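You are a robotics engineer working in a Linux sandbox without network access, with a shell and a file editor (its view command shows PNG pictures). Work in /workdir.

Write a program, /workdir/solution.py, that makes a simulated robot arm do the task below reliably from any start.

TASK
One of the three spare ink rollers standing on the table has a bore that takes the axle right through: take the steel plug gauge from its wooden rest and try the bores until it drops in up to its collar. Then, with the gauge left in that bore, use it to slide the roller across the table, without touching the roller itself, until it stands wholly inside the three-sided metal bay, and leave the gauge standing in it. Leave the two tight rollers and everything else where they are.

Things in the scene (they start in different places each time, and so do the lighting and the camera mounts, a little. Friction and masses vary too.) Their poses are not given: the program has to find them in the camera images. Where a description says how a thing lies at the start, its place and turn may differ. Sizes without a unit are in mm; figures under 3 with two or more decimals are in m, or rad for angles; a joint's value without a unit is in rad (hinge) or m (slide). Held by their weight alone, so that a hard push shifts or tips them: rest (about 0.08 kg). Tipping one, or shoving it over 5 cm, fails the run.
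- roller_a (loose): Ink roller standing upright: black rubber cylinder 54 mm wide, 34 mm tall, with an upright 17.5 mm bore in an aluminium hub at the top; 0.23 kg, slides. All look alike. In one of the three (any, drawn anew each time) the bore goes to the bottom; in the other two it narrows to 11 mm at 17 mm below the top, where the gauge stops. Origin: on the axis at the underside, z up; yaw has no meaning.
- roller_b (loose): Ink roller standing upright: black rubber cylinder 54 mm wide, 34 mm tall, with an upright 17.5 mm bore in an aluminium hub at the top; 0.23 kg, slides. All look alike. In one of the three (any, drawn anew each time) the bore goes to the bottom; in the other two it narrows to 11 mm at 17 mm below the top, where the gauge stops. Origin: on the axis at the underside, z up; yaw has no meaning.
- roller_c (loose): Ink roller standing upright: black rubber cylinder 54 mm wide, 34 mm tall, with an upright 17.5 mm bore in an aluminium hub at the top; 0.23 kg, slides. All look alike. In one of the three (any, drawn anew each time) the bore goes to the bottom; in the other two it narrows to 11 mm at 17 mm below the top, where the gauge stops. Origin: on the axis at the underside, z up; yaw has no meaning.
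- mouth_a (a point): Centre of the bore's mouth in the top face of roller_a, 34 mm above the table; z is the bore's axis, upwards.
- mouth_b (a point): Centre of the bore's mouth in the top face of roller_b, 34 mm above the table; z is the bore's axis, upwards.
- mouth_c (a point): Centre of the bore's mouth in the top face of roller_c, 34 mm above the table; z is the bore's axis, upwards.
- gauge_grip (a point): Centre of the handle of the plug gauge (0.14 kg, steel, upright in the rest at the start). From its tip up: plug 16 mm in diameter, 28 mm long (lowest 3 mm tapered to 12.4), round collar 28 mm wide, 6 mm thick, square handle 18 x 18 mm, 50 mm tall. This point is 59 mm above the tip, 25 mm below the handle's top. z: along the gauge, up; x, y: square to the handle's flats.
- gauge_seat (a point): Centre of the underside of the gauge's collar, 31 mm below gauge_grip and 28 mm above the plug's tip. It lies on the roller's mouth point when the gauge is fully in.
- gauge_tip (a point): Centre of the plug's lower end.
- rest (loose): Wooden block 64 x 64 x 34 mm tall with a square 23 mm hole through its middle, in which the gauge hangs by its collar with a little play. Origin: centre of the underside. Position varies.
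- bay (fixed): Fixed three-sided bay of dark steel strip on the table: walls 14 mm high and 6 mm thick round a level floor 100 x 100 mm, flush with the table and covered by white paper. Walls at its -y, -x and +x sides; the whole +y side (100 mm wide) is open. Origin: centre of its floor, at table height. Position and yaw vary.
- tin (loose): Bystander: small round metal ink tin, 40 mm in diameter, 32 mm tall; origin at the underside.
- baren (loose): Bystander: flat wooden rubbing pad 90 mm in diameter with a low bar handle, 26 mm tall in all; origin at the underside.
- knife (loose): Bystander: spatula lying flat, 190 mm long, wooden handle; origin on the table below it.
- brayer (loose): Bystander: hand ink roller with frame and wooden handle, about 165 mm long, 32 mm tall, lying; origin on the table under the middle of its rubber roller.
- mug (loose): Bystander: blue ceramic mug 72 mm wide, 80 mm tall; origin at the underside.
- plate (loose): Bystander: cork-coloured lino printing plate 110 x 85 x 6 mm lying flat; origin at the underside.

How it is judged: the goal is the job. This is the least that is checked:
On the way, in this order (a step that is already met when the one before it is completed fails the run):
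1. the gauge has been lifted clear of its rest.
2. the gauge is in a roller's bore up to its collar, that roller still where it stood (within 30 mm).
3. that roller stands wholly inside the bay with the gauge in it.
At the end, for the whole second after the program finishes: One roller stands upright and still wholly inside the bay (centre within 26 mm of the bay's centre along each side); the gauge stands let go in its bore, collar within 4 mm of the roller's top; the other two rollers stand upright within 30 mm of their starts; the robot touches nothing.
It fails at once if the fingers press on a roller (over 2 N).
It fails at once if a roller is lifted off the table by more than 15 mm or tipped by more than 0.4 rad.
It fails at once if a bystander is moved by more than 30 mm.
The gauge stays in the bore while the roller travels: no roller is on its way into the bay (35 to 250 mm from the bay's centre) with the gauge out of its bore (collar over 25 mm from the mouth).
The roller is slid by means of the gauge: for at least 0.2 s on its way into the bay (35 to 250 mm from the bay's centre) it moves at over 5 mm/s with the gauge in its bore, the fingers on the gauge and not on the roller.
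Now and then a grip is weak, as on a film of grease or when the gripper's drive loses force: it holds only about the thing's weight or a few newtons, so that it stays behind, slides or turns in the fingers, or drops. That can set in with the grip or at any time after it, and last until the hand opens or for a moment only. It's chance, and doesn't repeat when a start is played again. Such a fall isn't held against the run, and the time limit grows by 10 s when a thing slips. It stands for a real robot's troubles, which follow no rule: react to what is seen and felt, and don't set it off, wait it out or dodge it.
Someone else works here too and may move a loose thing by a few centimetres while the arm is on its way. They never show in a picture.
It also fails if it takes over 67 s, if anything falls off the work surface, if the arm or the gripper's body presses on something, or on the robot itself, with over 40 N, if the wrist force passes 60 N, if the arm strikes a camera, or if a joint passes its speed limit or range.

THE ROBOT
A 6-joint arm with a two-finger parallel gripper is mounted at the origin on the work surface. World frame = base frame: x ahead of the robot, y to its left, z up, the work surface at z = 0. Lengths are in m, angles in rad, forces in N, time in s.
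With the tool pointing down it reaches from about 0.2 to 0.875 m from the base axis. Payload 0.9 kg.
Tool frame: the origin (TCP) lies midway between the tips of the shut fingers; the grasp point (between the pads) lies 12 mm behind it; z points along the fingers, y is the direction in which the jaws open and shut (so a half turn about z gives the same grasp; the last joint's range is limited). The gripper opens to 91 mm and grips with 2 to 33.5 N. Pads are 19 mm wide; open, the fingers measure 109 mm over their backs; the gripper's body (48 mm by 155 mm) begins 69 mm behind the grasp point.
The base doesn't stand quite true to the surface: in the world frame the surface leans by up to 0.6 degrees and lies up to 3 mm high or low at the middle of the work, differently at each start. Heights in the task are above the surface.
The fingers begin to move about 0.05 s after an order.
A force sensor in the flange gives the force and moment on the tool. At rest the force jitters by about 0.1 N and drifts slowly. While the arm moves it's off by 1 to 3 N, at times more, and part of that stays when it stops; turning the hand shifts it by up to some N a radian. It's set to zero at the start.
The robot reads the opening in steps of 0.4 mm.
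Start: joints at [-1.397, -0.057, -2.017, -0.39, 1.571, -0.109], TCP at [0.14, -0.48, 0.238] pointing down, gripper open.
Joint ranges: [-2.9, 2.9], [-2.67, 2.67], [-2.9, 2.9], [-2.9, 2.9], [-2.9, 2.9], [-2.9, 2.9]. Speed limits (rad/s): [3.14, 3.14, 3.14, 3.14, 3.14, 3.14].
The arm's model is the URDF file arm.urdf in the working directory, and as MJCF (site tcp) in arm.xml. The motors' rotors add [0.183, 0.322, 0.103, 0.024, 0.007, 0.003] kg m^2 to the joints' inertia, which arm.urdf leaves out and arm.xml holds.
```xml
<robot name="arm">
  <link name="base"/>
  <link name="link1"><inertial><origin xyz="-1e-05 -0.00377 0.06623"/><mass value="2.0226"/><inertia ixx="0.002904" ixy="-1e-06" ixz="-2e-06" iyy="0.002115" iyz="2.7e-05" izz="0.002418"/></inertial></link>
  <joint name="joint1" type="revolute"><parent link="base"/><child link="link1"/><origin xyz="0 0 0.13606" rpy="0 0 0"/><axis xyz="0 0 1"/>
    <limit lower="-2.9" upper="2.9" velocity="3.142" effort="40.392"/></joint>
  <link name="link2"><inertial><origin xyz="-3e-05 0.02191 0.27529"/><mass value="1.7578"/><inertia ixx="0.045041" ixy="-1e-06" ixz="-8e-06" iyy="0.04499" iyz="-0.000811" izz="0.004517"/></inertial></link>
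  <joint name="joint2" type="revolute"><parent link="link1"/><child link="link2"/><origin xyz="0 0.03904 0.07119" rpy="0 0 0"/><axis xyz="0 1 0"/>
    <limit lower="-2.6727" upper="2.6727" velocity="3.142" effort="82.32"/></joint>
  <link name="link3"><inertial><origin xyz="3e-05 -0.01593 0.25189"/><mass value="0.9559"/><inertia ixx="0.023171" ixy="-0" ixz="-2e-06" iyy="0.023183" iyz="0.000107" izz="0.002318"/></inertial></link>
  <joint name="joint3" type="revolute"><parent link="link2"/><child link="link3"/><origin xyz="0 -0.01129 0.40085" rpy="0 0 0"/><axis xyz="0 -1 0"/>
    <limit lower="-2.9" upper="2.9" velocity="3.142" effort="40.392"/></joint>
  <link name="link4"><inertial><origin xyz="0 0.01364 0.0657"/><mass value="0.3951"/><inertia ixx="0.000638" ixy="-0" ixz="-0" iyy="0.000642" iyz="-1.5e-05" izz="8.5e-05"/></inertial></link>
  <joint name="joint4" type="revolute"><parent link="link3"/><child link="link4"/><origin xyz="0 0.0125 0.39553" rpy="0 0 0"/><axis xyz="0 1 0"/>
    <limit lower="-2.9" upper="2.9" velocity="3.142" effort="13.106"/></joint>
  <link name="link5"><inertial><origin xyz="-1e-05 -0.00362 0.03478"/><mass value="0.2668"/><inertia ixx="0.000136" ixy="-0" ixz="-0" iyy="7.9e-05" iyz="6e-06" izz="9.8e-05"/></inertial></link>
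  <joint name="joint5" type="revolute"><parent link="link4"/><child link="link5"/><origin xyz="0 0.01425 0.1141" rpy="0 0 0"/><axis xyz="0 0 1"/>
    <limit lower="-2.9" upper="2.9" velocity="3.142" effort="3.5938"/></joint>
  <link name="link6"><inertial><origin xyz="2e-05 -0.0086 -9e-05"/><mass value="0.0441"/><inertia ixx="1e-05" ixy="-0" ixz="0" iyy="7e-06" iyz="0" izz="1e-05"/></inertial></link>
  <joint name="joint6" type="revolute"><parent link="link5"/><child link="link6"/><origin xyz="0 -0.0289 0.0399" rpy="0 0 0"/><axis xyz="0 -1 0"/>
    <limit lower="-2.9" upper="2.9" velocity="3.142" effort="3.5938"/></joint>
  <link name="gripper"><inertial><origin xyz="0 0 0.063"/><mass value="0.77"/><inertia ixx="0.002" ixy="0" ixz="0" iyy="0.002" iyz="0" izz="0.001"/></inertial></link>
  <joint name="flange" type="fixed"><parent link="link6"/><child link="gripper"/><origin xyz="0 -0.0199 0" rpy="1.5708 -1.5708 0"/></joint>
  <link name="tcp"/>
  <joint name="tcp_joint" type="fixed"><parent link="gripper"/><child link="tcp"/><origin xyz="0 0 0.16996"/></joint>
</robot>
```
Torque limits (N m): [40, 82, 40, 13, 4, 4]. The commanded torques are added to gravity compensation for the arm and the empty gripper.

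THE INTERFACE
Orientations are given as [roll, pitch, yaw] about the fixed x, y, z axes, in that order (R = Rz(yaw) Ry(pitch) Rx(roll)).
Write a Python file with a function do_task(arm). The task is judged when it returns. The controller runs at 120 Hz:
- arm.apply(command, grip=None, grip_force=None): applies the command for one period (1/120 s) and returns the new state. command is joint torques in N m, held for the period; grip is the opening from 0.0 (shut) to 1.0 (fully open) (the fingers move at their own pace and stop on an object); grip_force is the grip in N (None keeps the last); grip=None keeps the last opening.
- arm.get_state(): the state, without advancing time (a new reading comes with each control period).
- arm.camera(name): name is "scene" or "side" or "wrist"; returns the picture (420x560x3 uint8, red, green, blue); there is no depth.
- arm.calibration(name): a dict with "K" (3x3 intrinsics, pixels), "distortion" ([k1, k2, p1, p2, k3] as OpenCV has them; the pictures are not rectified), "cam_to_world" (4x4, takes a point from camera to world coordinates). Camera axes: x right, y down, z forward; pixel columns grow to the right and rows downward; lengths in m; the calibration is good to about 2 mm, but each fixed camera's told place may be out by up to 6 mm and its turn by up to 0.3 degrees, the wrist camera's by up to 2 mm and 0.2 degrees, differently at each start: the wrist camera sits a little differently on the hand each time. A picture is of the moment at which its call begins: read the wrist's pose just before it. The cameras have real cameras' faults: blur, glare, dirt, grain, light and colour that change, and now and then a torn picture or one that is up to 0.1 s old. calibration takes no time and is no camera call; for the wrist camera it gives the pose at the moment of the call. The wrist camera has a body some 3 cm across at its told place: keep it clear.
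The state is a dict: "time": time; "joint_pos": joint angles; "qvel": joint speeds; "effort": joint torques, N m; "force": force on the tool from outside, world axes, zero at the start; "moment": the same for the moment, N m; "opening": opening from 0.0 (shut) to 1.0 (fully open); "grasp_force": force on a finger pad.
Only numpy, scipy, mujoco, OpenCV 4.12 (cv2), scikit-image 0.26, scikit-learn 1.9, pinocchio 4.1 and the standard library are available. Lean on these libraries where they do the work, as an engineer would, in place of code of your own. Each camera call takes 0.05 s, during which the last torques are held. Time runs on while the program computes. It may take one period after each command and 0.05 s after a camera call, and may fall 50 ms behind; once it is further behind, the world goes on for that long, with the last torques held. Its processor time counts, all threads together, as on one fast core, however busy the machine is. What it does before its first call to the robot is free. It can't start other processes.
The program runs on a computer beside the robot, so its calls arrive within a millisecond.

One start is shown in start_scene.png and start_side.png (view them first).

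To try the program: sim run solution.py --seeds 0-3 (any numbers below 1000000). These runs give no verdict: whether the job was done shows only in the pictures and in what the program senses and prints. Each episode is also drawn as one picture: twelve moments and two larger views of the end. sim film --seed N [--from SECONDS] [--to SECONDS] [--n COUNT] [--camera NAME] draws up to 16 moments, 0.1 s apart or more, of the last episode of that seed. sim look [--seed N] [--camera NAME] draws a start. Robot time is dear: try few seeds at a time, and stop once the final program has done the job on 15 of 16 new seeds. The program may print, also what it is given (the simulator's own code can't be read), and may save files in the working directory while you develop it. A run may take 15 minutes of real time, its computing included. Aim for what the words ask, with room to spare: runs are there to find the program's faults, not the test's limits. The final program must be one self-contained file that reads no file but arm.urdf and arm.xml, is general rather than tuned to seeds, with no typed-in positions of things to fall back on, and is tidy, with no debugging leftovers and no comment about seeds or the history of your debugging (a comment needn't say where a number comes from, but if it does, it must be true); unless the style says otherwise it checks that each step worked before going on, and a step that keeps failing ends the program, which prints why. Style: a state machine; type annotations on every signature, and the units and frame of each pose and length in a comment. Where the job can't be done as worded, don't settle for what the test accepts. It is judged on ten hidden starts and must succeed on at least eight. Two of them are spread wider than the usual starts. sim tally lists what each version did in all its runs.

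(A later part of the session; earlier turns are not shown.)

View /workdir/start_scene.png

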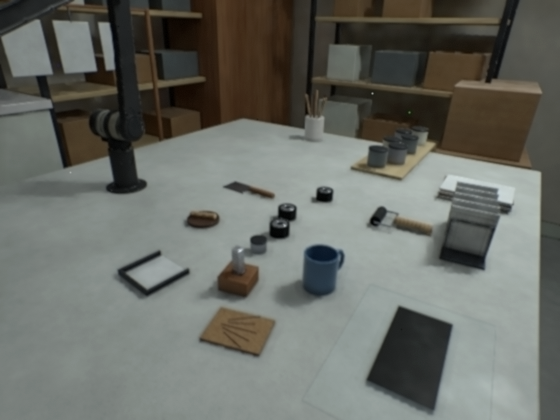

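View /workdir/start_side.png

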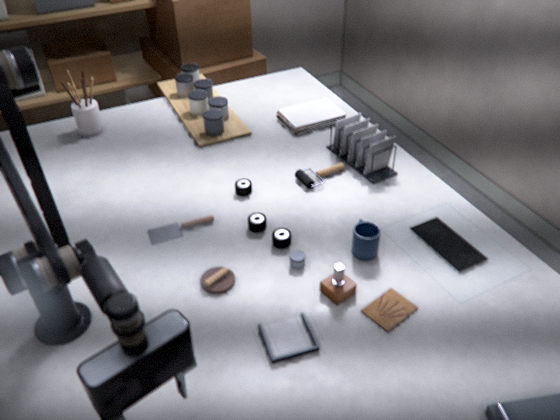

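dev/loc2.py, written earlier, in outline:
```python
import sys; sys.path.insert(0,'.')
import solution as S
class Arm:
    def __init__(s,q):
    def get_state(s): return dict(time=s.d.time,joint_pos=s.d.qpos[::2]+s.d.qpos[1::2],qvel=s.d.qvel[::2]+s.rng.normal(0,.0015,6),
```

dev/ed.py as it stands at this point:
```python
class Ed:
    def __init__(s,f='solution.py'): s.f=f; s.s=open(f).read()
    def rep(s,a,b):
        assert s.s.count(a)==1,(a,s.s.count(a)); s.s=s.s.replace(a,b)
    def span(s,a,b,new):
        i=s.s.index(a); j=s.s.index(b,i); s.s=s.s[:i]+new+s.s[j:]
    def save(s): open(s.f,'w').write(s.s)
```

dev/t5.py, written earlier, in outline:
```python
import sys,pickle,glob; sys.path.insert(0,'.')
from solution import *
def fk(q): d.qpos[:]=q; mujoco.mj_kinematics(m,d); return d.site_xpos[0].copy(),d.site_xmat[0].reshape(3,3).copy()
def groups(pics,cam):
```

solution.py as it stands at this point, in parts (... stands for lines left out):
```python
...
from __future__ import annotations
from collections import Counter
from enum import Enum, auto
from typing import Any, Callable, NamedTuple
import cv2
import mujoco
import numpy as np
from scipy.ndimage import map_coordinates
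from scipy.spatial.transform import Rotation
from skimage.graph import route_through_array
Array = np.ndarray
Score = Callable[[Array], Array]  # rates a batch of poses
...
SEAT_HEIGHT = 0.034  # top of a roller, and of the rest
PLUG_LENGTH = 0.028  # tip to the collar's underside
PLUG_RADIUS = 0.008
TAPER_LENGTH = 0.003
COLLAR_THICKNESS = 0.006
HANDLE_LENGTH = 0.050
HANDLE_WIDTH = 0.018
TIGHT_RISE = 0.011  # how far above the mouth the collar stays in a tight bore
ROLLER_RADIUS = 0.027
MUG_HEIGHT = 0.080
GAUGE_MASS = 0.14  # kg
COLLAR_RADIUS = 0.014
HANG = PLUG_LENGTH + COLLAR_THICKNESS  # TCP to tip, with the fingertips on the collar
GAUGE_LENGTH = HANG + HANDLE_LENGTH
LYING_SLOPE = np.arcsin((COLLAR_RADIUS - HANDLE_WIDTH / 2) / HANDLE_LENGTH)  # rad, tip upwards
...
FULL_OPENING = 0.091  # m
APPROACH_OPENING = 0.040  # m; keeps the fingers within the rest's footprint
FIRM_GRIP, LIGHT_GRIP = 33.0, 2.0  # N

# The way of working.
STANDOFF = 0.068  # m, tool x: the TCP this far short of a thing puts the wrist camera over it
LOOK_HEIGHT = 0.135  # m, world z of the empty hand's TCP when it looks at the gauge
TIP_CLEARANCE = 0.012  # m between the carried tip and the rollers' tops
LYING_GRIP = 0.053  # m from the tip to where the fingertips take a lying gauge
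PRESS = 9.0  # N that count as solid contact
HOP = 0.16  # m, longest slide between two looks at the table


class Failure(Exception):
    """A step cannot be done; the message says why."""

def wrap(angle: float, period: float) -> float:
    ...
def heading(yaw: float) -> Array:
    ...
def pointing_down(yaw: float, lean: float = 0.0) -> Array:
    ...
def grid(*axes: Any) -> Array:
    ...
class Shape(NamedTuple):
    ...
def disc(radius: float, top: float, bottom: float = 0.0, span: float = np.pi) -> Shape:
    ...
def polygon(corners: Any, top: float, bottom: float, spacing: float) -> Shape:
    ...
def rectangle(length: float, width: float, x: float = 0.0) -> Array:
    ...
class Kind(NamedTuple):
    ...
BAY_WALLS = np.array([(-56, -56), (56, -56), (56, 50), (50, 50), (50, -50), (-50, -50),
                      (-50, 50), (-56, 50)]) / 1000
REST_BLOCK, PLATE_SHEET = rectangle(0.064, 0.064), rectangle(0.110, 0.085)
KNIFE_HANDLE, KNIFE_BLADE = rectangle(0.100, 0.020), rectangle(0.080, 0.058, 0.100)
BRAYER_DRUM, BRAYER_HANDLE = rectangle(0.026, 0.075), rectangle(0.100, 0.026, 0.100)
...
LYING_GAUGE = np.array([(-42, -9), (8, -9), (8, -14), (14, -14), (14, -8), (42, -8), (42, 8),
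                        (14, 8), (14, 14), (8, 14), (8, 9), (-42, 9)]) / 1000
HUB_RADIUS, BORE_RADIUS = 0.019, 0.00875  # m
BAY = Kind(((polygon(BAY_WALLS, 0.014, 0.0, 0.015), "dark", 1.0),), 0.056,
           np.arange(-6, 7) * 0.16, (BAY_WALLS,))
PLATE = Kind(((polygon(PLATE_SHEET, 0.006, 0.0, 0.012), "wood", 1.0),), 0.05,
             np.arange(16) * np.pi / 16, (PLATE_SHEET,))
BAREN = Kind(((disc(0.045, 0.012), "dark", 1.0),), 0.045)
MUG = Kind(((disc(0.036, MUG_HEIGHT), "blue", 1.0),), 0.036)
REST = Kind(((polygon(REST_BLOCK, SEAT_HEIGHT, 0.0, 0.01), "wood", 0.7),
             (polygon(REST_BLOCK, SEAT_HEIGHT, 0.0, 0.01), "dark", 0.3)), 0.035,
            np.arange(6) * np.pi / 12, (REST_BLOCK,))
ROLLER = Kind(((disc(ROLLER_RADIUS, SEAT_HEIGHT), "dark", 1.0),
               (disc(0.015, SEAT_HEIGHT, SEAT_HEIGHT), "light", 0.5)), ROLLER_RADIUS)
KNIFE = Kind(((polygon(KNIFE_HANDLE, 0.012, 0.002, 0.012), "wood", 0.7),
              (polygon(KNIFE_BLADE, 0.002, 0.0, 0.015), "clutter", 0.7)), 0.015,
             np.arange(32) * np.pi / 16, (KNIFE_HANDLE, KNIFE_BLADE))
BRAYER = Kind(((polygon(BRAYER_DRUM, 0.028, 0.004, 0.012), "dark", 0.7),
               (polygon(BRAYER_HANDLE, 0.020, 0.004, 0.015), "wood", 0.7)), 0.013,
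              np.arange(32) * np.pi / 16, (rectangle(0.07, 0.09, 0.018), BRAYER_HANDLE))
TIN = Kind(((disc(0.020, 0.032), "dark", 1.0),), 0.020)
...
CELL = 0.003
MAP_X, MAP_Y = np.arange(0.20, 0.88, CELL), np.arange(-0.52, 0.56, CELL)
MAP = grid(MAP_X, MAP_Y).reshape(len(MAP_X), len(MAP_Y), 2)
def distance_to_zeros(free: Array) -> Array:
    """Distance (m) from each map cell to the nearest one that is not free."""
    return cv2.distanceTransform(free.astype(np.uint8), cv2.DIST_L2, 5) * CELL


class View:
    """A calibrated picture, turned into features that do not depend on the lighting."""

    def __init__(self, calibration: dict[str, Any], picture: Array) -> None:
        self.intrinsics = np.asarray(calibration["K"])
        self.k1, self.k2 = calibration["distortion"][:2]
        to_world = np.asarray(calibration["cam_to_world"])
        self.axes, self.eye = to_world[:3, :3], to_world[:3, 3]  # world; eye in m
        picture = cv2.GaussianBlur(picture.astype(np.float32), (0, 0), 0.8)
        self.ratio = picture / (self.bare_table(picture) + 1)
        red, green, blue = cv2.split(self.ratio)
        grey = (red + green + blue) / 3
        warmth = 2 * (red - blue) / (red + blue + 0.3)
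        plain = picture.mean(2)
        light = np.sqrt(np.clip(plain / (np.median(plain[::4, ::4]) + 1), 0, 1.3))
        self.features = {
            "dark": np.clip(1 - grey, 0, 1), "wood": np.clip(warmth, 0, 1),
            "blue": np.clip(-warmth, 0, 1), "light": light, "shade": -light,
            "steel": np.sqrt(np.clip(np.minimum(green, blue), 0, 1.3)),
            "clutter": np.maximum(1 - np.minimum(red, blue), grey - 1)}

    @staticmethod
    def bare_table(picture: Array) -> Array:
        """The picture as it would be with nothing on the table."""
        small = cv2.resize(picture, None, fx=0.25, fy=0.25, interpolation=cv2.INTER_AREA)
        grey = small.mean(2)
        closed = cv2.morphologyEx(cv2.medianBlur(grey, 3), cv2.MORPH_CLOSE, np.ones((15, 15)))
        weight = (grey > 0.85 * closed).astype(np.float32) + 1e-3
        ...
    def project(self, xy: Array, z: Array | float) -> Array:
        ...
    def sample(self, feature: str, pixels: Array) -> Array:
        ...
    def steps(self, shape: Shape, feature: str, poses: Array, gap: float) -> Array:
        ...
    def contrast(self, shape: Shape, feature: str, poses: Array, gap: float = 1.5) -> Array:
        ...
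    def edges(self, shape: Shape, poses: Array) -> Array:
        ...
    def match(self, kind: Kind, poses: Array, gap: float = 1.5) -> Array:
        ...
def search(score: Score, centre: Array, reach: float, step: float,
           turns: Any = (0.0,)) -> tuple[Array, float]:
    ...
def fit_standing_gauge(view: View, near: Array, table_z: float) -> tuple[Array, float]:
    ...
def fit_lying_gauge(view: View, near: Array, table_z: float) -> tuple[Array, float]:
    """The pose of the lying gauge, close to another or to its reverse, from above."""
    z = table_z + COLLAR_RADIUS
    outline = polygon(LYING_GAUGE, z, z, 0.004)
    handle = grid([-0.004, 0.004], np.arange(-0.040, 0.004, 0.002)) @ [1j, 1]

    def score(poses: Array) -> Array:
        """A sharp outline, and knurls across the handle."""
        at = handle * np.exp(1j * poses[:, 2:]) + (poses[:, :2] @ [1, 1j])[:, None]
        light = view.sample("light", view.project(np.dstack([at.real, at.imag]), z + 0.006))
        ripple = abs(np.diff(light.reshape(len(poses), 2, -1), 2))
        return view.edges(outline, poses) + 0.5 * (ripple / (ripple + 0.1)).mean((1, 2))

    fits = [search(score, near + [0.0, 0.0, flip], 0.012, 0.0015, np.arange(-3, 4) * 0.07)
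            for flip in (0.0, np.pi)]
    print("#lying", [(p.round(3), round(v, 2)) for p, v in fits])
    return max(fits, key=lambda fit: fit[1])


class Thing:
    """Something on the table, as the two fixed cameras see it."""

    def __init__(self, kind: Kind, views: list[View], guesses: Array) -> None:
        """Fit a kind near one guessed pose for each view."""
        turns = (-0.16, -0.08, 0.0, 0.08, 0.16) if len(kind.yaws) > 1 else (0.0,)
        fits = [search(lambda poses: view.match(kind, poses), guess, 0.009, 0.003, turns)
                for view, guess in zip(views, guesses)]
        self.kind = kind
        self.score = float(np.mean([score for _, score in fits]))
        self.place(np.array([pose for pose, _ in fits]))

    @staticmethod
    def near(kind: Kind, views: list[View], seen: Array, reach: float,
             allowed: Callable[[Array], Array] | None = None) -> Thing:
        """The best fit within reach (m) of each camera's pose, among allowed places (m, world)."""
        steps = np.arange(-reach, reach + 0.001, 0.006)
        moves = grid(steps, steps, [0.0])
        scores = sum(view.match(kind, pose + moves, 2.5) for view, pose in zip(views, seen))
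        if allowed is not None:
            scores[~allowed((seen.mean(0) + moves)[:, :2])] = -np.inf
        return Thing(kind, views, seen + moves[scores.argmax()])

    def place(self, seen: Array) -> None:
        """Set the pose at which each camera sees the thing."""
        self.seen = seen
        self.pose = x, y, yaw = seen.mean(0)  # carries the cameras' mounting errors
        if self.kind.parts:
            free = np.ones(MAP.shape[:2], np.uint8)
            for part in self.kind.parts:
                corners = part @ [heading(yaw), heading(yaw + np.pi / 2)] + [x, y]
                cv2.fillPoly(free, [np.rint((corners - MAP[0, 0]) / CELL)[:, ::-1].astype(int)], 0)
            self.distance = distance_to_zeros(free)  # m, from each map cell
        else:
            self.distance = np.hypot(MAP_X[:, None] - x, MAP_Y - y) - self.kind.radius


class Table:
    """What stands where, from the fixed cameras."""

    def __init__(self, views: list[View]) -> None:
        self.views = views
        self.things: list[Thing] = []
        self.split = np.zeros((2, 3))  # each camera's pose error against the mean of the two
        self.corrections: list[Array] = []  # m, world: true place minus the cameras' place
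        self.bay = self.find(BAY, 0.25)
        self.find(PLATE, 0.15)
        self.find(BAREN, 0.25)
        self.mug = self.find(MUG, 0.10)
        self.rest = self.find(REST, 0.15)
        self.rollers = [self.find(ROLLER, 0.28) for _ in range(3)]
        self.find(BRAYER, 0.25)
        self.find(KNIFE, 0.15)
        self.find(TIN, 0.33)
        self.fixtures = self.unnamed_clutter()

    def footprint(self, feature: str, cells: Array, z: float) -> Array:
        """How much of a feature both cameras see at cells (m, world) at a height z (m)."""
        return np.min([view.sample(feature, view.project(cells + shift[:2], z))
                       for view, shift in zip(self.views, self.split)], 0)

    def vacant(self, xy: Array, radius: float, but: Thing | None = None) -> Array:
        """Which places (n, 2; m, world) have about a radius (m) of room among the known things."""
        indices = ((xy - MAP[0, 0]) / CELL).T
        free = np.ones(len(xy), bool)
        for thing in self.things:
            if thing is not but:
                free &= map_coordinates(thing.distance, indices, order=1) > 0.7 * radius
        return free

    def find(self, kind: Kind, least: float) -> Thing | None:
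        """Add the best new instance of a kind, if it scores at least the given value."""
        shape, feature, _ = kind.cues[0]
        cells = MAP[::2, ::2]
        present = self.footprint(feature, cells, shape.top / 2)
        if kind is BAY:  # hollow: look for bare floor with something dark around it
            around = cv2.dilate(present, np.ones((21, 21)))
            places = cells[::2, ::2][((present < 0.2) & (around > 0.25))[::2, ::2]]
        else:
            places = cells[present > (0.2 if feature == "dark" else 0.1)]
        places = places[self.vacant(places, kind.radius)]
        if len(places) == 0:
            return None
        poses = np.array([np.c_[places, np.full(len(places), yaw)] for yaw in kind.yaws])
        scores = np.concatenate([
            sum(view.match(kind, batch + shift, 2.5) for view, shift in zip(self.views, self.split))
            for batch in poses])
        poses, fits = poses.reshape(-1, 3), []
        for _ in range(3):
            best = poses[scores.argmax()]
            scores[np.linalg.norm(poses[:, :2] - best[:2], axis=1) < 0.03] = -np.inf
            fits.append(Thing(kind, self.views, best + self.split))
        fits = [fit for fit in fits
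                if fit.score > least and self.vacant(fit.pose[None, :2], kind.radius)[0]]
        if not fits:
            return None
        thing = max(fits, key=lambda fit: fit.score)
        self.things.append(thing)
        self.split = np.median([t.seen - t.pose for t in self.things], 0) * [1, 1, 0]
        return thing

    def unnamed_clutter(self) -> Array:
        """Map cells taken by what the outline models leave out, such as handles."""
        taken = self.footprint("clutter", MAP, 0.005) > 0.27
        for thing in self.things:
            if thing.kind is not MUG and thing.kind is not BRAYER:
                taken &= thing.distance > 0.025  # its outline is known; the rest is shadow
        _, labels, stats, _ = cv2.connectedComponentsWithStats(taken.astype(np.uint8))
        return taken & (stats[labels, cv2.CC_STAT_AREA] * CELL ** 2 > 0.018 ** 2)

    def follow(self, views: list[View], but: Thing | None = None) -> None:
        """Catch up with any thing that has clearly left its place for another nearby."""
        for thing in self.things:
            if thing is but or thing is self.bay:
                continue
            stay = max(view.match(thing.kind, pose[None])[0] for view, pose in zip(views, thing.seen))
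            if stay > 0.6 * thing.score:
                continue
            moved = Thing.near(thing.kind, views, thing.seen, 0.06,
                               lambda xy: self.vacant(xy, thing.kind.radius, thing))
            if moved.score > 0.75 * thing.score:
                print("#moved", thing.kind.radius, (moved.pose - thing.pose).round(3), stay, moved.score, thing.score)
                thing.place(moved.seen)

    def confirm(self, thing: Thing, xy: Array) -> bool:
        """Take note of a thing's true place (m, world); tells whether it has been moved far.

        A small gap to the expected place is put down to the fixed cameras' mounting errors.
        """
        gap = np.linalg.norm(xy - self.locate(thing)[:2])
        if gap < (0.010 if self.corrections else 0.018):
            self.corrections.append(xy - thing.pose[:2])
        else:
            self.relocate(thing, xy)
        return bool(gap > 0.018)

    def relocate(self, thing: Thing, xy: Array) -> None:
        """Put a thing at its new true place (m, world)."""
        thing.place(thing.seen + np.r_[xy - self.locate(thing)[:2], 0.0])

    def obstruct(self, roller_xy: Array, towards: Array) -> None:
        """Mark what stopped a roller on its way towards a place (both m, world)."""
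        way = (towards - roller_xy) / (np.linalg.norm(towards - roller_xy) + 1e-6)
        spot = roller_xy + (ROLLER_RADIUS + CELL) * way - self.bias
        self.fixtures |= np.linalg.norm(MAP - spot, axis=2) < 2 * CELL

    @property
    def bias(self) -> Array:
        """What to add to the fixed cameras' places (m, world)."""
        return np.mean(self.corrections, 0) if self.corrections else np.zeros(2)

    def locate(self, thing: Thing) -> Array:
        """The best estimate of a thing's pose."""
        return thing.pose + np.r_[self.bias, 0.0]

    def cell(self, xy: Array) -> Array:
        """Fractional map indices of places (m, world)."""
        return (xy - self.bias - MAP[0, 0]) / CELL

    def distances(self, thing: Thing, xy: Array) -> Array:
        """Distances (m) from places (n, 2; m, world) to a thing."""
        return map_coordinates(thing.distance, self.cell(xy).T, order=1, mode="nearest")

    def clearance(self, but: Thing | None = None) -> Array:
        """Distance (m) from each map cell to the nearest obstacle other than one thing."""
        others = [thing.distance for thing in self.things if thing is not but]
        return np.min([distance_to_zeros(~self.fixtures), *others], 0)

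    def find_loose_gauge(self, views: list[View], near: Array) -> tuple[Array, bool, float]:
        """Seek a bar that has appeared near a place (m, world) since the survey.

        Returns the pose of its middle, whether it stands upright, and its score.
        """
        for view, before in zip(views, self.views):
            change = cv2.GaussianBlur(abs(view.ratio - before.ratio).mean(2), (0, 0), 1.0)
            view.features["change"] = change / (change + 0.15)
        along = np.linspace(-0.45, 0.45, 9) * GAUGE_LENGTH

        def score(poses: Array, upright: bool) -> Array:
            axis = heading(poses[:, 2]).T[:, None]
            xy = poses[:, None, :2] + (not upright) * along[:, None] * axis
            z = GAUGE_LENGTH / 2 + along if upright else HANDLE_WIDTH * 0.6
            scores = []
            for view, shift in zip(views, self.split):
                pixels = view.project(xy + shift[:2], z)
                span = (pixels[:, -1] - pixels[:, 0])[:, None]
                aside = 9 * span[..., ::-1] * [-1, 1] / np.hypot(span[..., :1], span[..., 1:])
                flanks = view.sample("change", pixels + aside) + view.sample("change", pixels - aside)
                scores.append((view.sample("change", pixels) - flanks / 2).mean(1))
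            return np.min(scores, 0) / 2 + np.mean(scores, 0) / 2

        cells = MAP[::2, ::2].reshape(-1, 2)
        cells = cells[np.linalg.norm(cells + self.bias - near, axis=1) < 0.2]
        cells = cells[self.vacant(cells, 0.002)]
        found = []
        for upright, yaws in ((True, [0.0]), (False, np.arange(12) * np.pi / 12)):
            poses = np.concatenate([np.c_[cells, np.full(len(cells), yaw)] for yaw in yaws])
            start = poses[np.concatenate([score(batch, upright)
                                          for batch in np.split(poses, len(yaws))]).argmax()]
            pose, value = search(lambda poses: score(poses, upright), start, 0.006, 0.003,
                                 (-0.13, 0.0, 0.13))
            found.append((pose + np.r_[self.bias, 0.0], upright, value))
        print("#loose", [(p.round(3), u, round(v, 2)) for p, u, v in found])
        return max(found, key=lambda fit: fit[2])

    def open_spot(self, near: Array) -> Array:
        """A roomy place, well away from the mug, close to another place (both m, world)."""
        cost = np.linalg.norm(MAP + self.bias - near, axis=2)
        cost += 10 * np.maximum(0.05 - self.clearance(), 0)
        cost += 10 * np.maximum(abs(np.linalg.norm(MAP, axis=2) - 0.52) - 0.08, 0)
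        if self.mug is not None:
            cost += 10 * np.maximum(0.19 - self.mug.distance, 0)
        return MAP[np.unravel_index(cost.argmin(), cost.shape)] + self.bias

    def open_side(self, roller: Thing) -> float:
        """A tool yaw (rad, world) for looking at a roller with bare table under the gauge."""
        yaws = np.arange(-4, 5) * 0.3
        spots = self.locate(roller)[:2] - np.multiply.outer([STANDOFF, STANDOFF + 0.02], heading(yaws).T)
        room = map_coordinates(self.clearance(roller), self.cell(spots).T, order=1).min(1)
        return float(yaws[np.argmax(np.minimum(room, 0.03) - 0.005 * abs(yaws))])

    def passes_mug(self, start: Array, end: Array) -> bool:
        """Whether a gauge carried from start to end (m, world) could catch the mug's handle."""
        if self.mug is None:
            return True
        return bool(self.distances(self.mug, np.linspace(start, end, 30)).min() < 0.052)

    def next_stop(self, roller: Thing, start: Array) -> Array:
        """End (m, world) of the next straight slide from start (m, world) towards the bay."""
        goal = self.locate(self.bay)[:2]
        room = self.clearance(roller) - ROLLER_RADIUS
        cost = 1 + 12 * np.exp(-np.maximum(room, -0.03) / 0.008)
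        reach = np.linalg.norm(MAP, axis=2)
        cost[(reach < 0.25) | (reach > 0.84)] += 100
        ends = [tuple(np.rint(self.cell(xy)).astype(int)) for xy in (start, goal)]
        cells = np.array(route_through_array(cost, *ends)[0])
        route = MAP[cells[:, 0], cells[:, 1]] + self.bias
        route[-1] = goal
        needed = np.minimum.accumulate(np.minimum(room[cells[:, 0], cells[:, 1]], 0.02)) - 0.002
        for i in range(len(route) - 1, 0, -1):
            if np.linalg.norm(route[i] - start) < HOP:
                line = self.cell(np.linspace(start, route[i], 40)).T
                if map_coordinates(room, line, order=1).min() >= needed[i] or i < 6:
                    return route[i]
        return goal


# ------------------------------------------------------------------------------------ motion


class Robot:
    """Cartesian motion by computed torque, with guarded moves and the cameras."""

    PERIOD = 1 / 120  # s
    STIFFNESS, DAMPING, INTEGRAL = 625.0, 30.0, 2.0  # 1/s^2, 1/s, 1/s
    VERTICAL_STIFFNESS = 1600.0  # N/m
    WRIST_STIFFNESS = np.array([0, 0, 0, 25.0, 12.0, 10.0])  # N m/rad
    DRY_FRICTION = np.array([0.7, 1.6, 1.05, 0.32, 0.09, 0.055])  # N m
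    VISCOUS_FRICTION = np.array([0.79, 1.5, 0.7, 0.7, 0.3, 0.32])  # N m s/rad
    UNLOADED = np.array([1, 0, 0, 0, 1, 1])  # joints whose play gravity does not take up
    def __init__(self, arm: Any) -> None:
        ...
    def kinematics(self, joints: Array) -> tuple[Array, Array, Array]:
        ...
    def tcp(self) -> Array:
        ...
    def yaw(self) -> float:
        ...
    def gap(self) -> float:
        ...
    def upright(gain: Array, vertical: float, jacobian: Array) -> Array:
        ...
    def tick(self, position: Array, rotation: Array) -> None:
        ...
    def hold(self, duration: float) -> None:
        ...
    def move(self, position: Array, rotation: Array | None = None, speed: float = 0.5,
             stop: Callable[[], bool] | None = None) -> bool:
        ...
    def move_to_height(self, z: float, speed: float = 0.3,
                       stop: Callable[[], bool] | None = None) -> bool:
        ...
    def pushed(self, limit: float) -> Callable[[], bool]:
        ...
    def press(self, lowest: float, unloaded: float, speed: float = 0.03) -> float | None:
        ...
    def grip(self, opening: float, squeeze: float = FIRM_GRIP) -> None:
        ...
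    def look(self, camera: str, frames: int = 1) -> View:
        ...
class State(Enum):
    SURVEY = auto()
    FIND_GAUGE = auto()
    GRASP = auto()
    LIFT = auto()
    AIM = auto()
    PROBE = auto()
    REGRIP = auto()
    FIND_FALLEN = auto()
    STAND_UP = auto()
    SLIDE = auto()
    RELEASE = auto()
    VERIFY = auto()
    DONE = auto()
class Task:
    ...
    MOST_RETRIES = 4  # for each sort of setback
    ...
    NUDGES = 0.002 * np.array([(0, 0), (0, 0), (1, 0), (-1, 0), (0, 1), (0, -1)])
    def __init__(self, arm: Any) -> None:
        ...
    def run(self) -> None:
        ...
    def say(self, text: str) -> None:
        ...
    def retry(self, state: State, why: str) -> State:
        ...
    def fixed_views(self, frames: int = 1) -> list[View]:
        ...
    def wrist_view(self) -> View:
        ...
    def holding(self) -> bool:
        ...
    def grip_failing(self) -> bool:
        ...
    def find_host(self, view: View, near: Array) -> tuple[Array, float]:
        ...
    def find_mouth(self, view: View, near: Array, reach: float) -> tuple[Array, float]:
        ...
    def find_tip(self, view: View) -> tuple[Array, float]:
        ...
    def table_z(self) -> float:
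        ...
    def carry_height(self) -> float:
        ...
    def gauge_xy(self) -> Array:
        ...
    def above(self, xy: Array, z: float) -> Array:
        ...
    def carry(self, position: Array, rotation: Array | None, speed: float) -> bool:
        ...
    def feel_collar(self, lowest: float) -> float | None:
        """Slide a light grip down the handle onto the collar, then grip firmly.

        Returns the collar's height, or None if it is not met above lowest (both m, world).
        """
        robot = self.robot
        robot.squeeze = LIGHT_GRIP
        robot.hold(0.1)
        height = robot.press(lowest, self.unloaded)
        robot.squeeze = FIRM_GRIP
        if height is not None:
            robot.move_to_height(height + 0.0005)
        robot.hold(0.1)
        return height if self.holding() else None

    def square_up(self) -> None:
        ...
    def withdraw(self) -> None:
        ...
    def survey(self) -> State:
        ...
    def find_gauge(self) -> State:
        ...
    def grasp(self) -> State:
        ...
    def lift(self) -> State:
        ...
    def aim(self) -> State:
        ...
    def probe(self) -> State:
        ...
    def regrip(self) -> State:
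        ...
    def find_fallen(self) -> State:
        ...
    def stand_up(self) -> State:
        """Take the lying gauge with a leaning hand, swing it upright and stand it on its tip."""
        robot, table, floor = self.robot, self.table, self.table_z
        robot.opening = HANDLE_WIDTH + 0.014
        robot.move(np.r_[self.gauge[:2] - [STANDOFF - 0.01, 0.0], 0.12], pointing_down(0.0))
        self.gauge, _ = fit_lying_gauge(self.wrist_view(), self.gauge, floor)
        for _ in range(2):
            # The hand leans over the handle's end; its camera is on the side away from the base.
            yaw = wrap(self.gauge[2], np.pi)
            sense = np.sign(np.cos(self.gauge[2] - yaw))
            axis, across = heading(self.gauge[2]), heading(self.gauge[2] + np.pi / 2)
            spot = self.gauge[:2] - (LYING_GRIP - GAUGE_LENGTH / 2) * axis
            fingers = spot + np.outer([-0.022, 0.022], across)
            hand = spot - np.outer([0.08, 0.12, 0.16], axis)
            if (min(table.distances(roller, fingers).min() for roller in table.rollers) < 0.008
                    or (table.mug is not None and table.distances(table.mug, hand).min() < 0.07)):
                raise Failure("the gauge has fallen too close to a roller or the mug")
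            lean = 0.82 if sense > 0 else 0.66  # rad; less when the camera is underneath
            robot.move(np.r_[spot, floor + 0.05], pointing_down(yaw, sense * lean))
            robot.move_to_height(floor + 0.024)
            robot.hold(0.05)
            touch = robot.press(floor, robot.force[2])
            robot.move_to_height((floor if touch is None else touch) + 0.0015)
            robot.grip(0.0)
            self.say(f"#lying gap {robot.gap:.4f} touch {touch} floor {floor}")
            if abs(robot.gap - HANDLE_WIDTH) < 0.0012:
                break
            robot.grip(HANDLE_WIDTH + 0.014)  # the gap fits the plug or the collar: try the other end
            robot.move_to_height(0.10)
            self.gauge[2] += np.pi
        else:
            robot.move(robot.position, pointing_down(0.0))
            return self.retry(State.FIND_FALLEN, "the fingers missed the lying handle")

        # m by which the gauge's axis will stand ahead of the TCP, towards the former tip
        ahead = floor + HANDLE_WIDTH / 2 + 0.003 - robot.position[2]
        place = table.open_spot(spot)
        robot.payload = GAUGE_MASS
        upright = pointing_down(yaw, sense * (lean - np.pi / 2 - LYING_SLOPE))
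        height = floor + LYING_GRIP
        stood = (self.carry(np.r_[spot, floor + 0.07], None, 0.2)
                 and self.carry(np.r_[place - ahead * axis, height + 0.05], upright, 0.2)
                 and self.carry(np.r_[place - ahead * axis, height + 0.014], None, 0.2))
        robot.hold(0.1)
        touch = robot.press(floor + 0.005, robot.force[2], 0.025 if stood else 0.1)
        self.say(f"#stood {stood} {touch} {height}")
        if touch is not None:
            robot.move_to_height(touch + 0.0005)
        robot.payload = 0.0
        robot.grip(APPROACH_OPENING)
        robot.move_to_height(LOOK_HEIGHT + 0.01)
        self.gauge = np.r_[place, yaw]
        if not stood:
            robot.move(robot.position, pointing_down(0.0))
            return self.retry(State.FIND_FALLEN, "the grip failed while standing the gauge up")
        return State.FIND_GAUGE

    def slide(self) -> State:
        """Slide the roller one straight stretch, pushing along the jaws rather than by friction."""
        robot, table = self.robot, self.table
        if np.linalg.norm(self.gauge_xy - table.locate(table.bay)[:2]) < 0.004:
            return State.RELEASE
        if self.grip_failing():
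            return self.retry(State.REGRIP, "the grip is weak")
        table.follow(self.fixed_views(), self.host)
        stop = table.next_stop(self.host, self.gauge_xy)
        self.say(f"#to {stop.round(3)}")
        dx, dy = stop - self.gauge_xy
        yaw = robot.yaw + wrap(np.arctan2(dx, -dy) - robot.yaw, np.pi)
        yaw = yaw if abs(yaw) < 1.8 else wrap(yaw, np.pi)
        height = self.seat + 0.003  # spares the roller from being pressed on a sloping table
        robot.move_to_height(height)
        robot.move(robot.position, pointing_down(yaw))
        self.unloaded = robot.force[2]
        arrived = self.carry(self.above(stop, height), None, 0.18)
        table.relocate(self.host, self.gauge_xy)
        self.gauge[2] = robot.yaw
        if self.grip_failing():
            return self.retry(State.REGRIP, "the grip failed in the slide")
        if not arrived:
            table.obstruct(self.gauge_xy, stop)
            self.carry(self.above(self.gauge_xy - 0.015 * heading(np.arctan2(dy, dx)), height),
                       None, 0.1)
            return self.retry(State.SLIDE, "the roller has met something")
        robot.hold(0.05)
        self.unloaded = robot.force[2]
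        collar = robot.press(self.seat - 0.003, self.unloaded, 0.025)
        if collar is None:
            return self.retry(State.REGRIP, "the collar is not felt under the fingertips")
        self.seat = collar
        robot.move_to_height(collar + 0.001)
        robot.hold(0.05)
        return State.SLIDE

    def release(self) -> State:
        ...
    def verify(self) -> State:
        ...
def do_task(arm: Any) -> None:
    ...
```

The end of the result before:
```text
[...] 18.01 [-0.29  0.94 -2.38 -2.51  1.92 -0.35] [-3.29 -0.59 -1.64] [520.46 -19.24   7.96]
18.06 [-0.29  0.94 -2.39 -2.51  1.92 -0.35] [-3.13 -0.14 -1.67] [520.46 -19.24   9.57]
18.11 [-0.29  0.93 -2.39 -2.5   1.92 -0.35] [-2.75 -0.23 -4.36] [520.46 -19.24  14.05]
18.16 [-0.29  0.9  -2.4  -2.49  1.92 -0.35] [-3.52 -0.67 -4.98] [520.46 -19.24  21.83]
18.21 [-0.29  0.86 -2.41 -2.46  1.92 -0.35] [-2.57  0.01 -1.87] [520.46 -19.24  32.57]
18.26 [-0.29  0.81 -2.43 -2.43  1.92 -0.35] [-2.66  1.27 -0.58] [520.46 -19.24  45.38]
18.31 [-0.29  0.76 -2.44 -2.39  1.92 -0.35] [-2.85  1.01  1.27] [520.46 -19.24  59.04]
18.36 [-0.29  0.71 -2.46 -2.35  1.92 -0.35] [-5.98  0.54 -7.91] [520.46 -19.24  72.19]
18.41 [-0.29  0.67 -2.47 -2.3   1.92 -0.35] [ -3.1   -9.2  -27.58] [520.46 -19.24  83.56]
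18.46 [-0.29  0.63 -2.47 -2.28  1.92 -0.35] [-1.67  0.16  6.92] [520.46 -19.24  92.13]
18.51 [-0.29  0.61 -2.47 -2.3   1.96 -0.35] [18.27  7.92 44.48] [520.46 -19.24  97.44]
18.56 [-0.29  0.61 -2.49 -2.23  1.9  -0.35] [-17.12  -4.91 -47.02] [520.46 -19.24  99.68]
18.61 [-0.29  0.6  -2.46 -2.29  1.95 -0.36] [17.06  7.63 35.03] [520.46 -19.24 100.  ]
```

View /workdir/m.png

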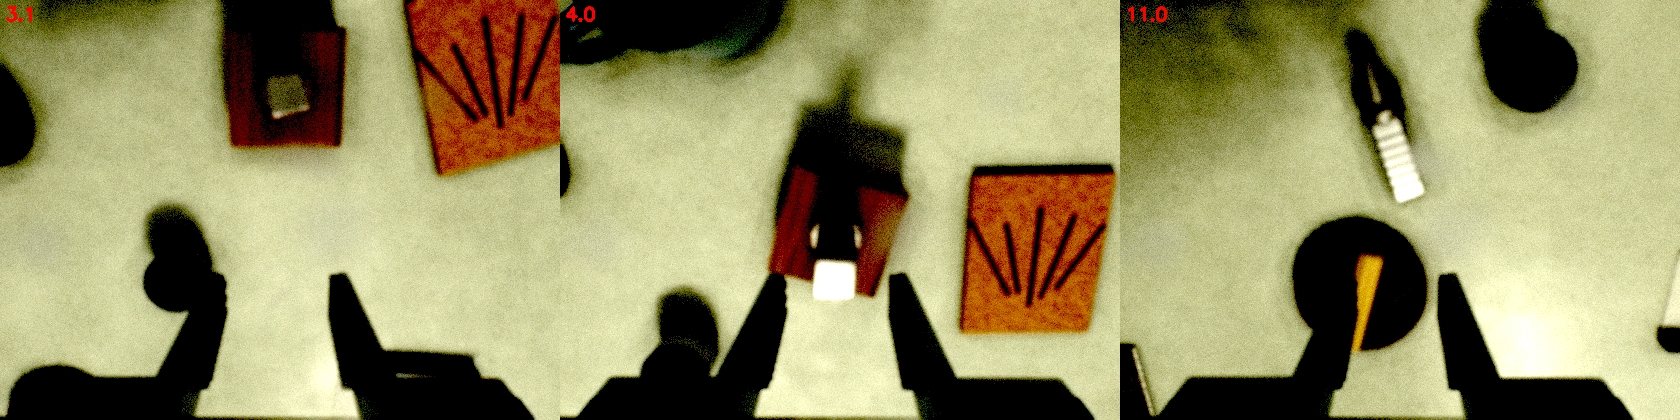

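```bash
cd /workdir; ls dev; cat > dev/t7.py <<'E'
import sys; sys.path.insert(0,'dev')
from loc2 import *
for q in ([.35,.59,-2.46,-1.86,.85,1.],[-.29,.61,-2.47,-2.3,1.92,-.35],[-.09,-.12,-2.43,-.74,1.57,-.1],[0,-.3,-2.75,-.9,1.57,0],[0,.7,-1.3,-.43,1.57,0]):
    q=np.array(q); r=S.Robot(Arm(q)); J=r.kinematics(q)[2]; mujoco.mj_forward(r.model,r.data); M=np.zeros((6,6)); mujoco.mj_fullM(r.model,r.data,M)
    K=625*M+np.diag(r.WRIST_STIFFNESS); w=lambda K:np.sqrt(np.linalg.eigvals(np.linalg.solve(M,K)).real.max())
    print(q,r.position,'plain',w(K).round(),'upright',w(r.upright(K,1600,J)).round())
E
python dev/t7.py; sed -n '/    def tick/,/    def move_to_height/p' solution.py
```

View /workdir/pics/part_2_31.png

```text
ed.py
gf.py
go.sh
hook.py
hook_drop.py
loc.py
loc2.py
p0.py
p1.py
p2.py
p3.py
rec.py
ren.py
t1.py
t2.py
t3.py
t4.py
t5.py
t6.py
tr.py
v1.py
v2.py
v3.py
vis.py
wp.py
[ 0.35  0.59 -2.46 -1.86  0.85  1.  ] [0.47 0.07 0.05] plain 54.0 upright 114.0
[-0.29  0.61 -2.47 -2.3   1.92 -0.35] [ 0.52 -0.02  0.11] plain 54.0 upright 110.0
[-0.09 -0.12 -2.43 -0.74  1.57 -0.1 ] [0.4  0.02 0.12] plain 54.0 upright 58.0
[ 0.   -0.3  -2.75 -0.9   1.57  0.  ] [0.29 0.05 0.07] plain 54.0 upright 84.0
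[ 0.    0.7  -1.3  -0.43  1.57  0.  ] [0.77 0.05 0.13] plain 54.0 upright 54.0
    def tick(self, position: Array, rotation: Array) -> None:
        """Steer for one period towards a nearby TCP position (m) and rotation, world frame."""
        joints = self.joints + self.speeds * self.PERIOD
        for _ in range(2):
            at, turned, jacobian = self.kinematics(joints)
            miss = np.r_[position - at, cv2.Rodrigues(rotation @ turned.T)[0].ravel()]
            joints = joints + np.linalg.solve(jacobian, miss)
        speeds = (joints - self.joints) / self.PERIOD
        self.data.qvel[:] = speeds
        mujoco.mj_forward(self.model, self.data)
        inertia = np.zeros((6, 6))
        mujoco.mj_fullM(self.model, self.data, inertia)

        # Steering the motor, not the link, keeps a joint from hunting across its play.
        error = self.joints - self.state["joint_pos"] - self.play * self.UNLOADED
        stiffness = self.STIFFNESS * inertia + np.diag(self.WRIST_STIFFNESS)
        spring = self.upright(stiffness, self.VERTICAL_STIFFNESS, jacobian) @ error
        self.integral += self.INTEGRAL * spring * self.PERIOD
        slip = (speeds + self.speeds) / 2 - self.state["qvel"]
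        acceleration = np.clip((speeds - self.speeds) / self.PERIOD, -12, 12)
        torque = (inertia @ (acceleration + self.DAMPING * slip) + spring + self.integral
                  + self.data.qfrc_bias + 9.81 * self.payload * jacobian[2]
                  + self.VISCOUS_FRICTION * speeds + self.DRY_FRICTION * np.tanh(speeds / 0.01))
        before = self.state
        self.state = self.arm.apply(torque, self.opening / FULL_OPENING, self.squeeze)

        motor = (before["qvel"] + self.state["qvel"]) / 2 * self.PERIOD
        link = self.state["joint_pos"] - before["joint_pos"]
        self.play = np.clip((self.play + motor - link) * (1 - 2 * self.PERIOD), -0.004, 0.004)
        self.force += 0.3 * (self.state["force"] - self.force)
        self.joints, self.speeds = joints, speeds
        self.position, self.rotation = position, rotation

    def hold(self, duration: float) -> None:
        """Stay put for a duration (s)."""
        for _ in range(round(duration / self.PERIOD)):
            self.tick(self.position, self.rotation)

    def move(self, position: Array, rotation: Array | None = None, speed: float = 0.5,
             stop: Callable[[], bool] | None = None) -> bool:
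        """Go straight to a TCP position (m) and rotation, world frame, at up to speed (m/s).

        Brakes on the line and returns False as soon as stop() is true.
        """
        start, turned = self.position, self.rotation
        turn = np.zeros((3, 1)) if rotation is None else cv2.Rodrigues(rotation @ turned.T)[0]
        length, angle = np.linalg.norm(position - start), np.linalg.norm(turn)
        duration = max(1.875 * length / speed, np.sqrt(5.8 * length / (3.5 * speed + 0.3)),
                       1.875 * angle / 1.8, np.sqrt(5.8 * angle / 10), 0.1)
        phase, rate, braking = 0.0, 1.0, False
        while phase < 1 and rate > 0:
            braking = braking or (stop is not None and stop())
            rate -= braking * self.PERIOD / (0.03 + 0.25 * speed)
            phase = min(1.0, phase + max(rate, 0.0) * self.PERIOD / duration)
            share = phase ** 3 * (10 - 15 * phase + 6 * phase ** 2)
            self.tick(start + share * (position - start), cv2.Rodrigues(share * turn)[0] @ turned)
        return not braking

    def move_to_height(self, z: float, speed: float = 0.3,
```

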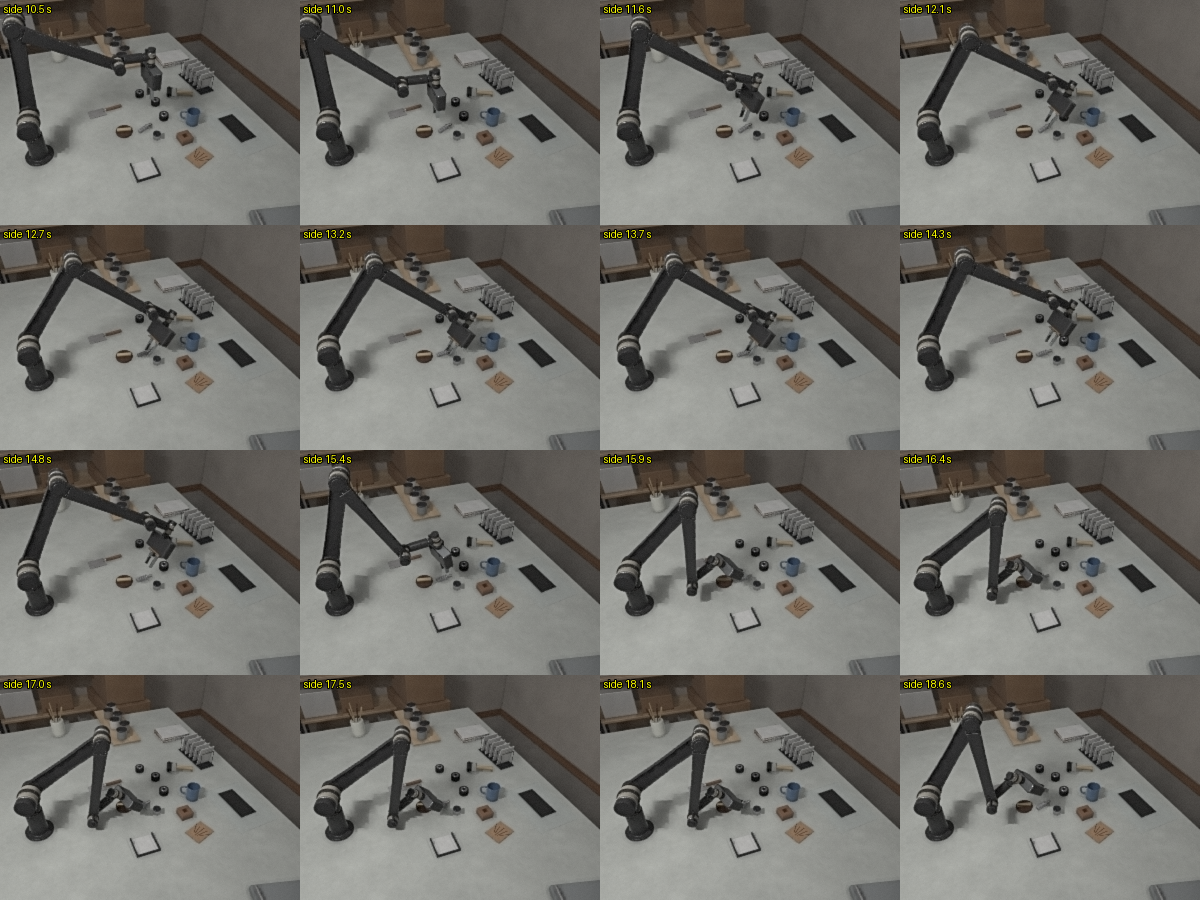

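```bash
cd /workdir; python - <<'E'
import sys; sys.path.insert(0,'dev')
from ed import Ed
e=Ed()
e.span("    @staticmethod\n    def upright","    def tick(",'''    def solve(self, position: Array, rotation: Array, joints: Array, rounds: int) -> Array:
        """Joint angles (rad) for a TCP position (m) and rotation (world), from nearby angles."""
        for _ in range(rounds):
            at, turned, jacobian = self.kinematics(joints)
            miss = np.r_[position - at, cv2.Rodrigues(rotation @ turned.T)[0].ravel()]
            joints = joints + np.linalg.solve(jacobian, miss)
        return joints

    def stiffness(self, inertia: Array, jacobian: Array) -> Array:
        """Joint stiffness (N m/rad) under which a vertical force moves the TCP only vertically.

        Falls back towards the plain one in postures where that would make the arm ring.
        """
        plain = self.STIFFNESS * inertia + np.diag(self.WRIST_STIFFNESS)
        level = np.eye(6) - np.outer(np.linalg.inv(jacobian)[:, 2], jacobian[2])
        shaped = (level.T @ plain @ level
                  + self.VERTICAL_STIFFNESS * np.outer(jacobian[2], jacobian[2]))
        fastest = np.linalg.eigvals(np.linalg.solve(inertia, shaped)).real.max()
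        share = min(1.0, (self.FASTEST_MODE ** 2 / fastest) ** 2)
        return share * shaped + (1 - share) * plain

''')
e.span("        joints = self.joints + self.speeds * self.PERIOD\n","        speeds = (joints",'''        joints = self.solve(position, rotation, self.joints + self.speeds * self.PERIOD, 2)
        jacobian = self.kinematics(joints)[2]
''')
e.span("        stiffness = self.STIFFNESS * inertia + np.diag(self.WRIST_STIFFNESS)\n        spring","        self.integral +=","        spring = self.stiffness(inertia, jacobian) @ error\n")
e.rep("    WRIST_STIFFNESS =","    FASTEST_MODE = 62.0  # rad/s\n    JOINT_SPEED, JOINT_ACCELERATION = 1.8, 9.0  # rad/s, rad/s^2\n    WRIST_STIFFNESS =")
e.span("        length, angle = np.linalg.norm(position - start)","        phase, rate",'''
        def on_line(share: float) -> tuple[Array, Array]:
            return start + share * (position - start), cv2.Rodrigues(share * turn)[0] @ turned

        path = [self.joints]
        for share in np.linspace(0.1, 1.0, 10):
            path.append(self.solve(*on_line(share), path[-1], 3))
        if (np.abs(path) > self.model.jnt_range[:, 1] - 0.05).any():
            raise Failure("the arm cannot reach that far")
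        length, swing = np.linalg.norm(position - start), 10 * abs(np.diff(path, axis=0)).max()
        # A minimum-jerk move peaks at 1.875 times the mean speed and at 5.8 length / duration^2.
        duration = max(1.875 * length / speed, np.sqrt(5.8 * length / (3.5 * speed + 0.3)), 0.1,
                       1.875 * swing / self.JOINT_SPEED,
                       np.sqrt(5.8 * swing / self.JOINT_ACCELERATION))
''')
e.span("            share = phase ** 3","        return not braking","            self.tick(*on_line(phase ** 3 * (10 - 15 * phase + 6 * phase ** 2)))\n")
e.rep("            lean = 0.82 if sense > 0 else 0.66  # rad; less when the camera is underneath\n","")
e.rep("pointing_down(yaw, sense * lean))","pointing_down(yaw, sense * LYING_LEAN))")
e.rep("PRESS = 9.0","LYING_LEAN = 0.68  # rad from the vertical at which the hand takes it\nPRESS = 9.0")
e.rep("if abs(robot.gap - HANDLE_WIDTH) < 0.0012:","if 2 * PLUG_RADIUS + 0.001 < robot.gap < 2 * COLLAR_RADIUS - 0.0015:")
e.span("        # m by which the gauge's axis will stand","        robot.hold(0.1)\n        touch",'''        # It is stood up with the hand leaning sideways, which keeps the wrist high.
        place = table.open_spot(spot)
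        outwards = np.arctan2(place[1], place[0])
        yaw = outwards + np.copysign(np.pi / 2, yaw - outwards)
        upright = pointing_down(yaw, sense * (LYING_LEAN - np.pi / 2 - LYING_SLOPE))
        beside = floor + HANDLE_WIDTH / 2 + 0.003 - robot.position[2]  # m, TCP to the gauge's axis
        over, height = place - sense * beside * heading(yaw), floor + LYING_GRIP
        robot.payload = GAUGE_MASS
        stood = (self.carry(np.r_[spot, floor + 0.09], None, 0.2)
                 and self.carry(np.r_[over, height + 0.055], upright, 0.2)
                 and self.carry(np.r_[over, height + 0.014], None, 0.2))
''')
e.rep("        self.gauge = np.r_[place, yaw]\n        if not stood:\n            robot.move(robot.position, pointing_down(0.0))\n","        robot.move(robot.position, pointing_down(yaw))\n        self.gauge = np.r_[place, yaw]\n        if not stood:\n")
e.save()
e=Ed('dev/t7.py'); e.rep("r.upright(K,1600,J)","r.stiffness(M,J)"); e.save()
E
python dev/t7.py; cat > dev/t8.py <<'E'
import sys; sys.path.insert(0,'dev')
from t5 import *
np.set_printoptions(precision=3)
o=[]
for f,k,near in [('e_08',2,(.458,.018,2.597)),('e_21',2,(.486,-.032,1.309)),('e_30',2,(.474,.067,2.296)),('e_31',2,(.536,-.017,.33)),('d_08',-2,(.416,.061,2.896)),('d_21',-2,(.478,0,1.33))]:
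    log,pics=pickle.load(open(f'data/{f}.pk','rb')); g=groups(pics,'wrist')[k]; v=view(g); pose=np.array(near)
    p,s=fit_lying_gauge(v,pose,0.001)
    x=np.median([q[4] for q in g],0); im=(np.clip(x/np.median(x.mean(2))*.6,0,1)**.7*255).astype(np.uint8)[...,::-1].copy()
    for P,col in((pose,(0,0,255)),(p,(0,255,0))):
        cv2.polylines(im,[v.project((LYING_GAUGE@[heading(P[2]),heading(P[2]+np.pi/2)]+P[:2])[None],.014)[0].round().astype(np.int32)],True,col)
    o.append(cv2.resize(im[:300,130:460],None,fx=1.6,fy=1.6))
cv2.imwrite('m.png',np.vstack([np.hstack(o[:3]),np.hstack(o[3:])]))
E
python dev/t8.py
```

View /workdir/m.png

```text
[ 0.35  0.59 -2.46 -1.86  0.85  1.  ] [0.47 0.07 0.05] plain 54.0 upright 54.0
[-0.29  0.61 -2.47 -2.3   1.92 -0.35] [ 0.52 -0.02  0.11] plain 54.0 upright 54.0
[-0.09 -0.12 -2.43 -0.74  1.57 -0.1 ] [0.4  0.02 0.12] plain 54.0 upright 58.0
[ 0.   -0.3  -2.75 -0.9   1.57  0.  ] [0.29 0.05 0.07] plain 54.0 upright 54.0
[ 0.    0.7  -1.3  -0.43  1.57  0.  ] [0.77 0.05 0.13] plain 54.0 upright 54.0
#lying [(array([0.448, 0.007, 2.867]), 0.67), (array([0.454, 0.006, 5.96 ]), 0.75)]
#lying [(array([ 0.485, -0.045,  1.351]), 0.71), (array([ 0.477, -0.036,  4.294]), 0.57)]
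#lying [(array([0.47 , 0.076, 2.086]), 0.53), (array([0.476, 0.068, 5.466]), 0.68)]
#lying [(array([ 0.546, -0.007,  0.284]), 0.67), (array([ 0.531, -0.017,  3.343]), 0.77)]
#lying [(array([0.413, 0.073, 2.777]), 0.54), (array([0.414, 0.072, 5.982]), 0.63)]
#lying [(array([0.481, 0.007, 1.284]), 0.82), (array([ 0.475, -0.012,  4.239]), 0.61)]
```

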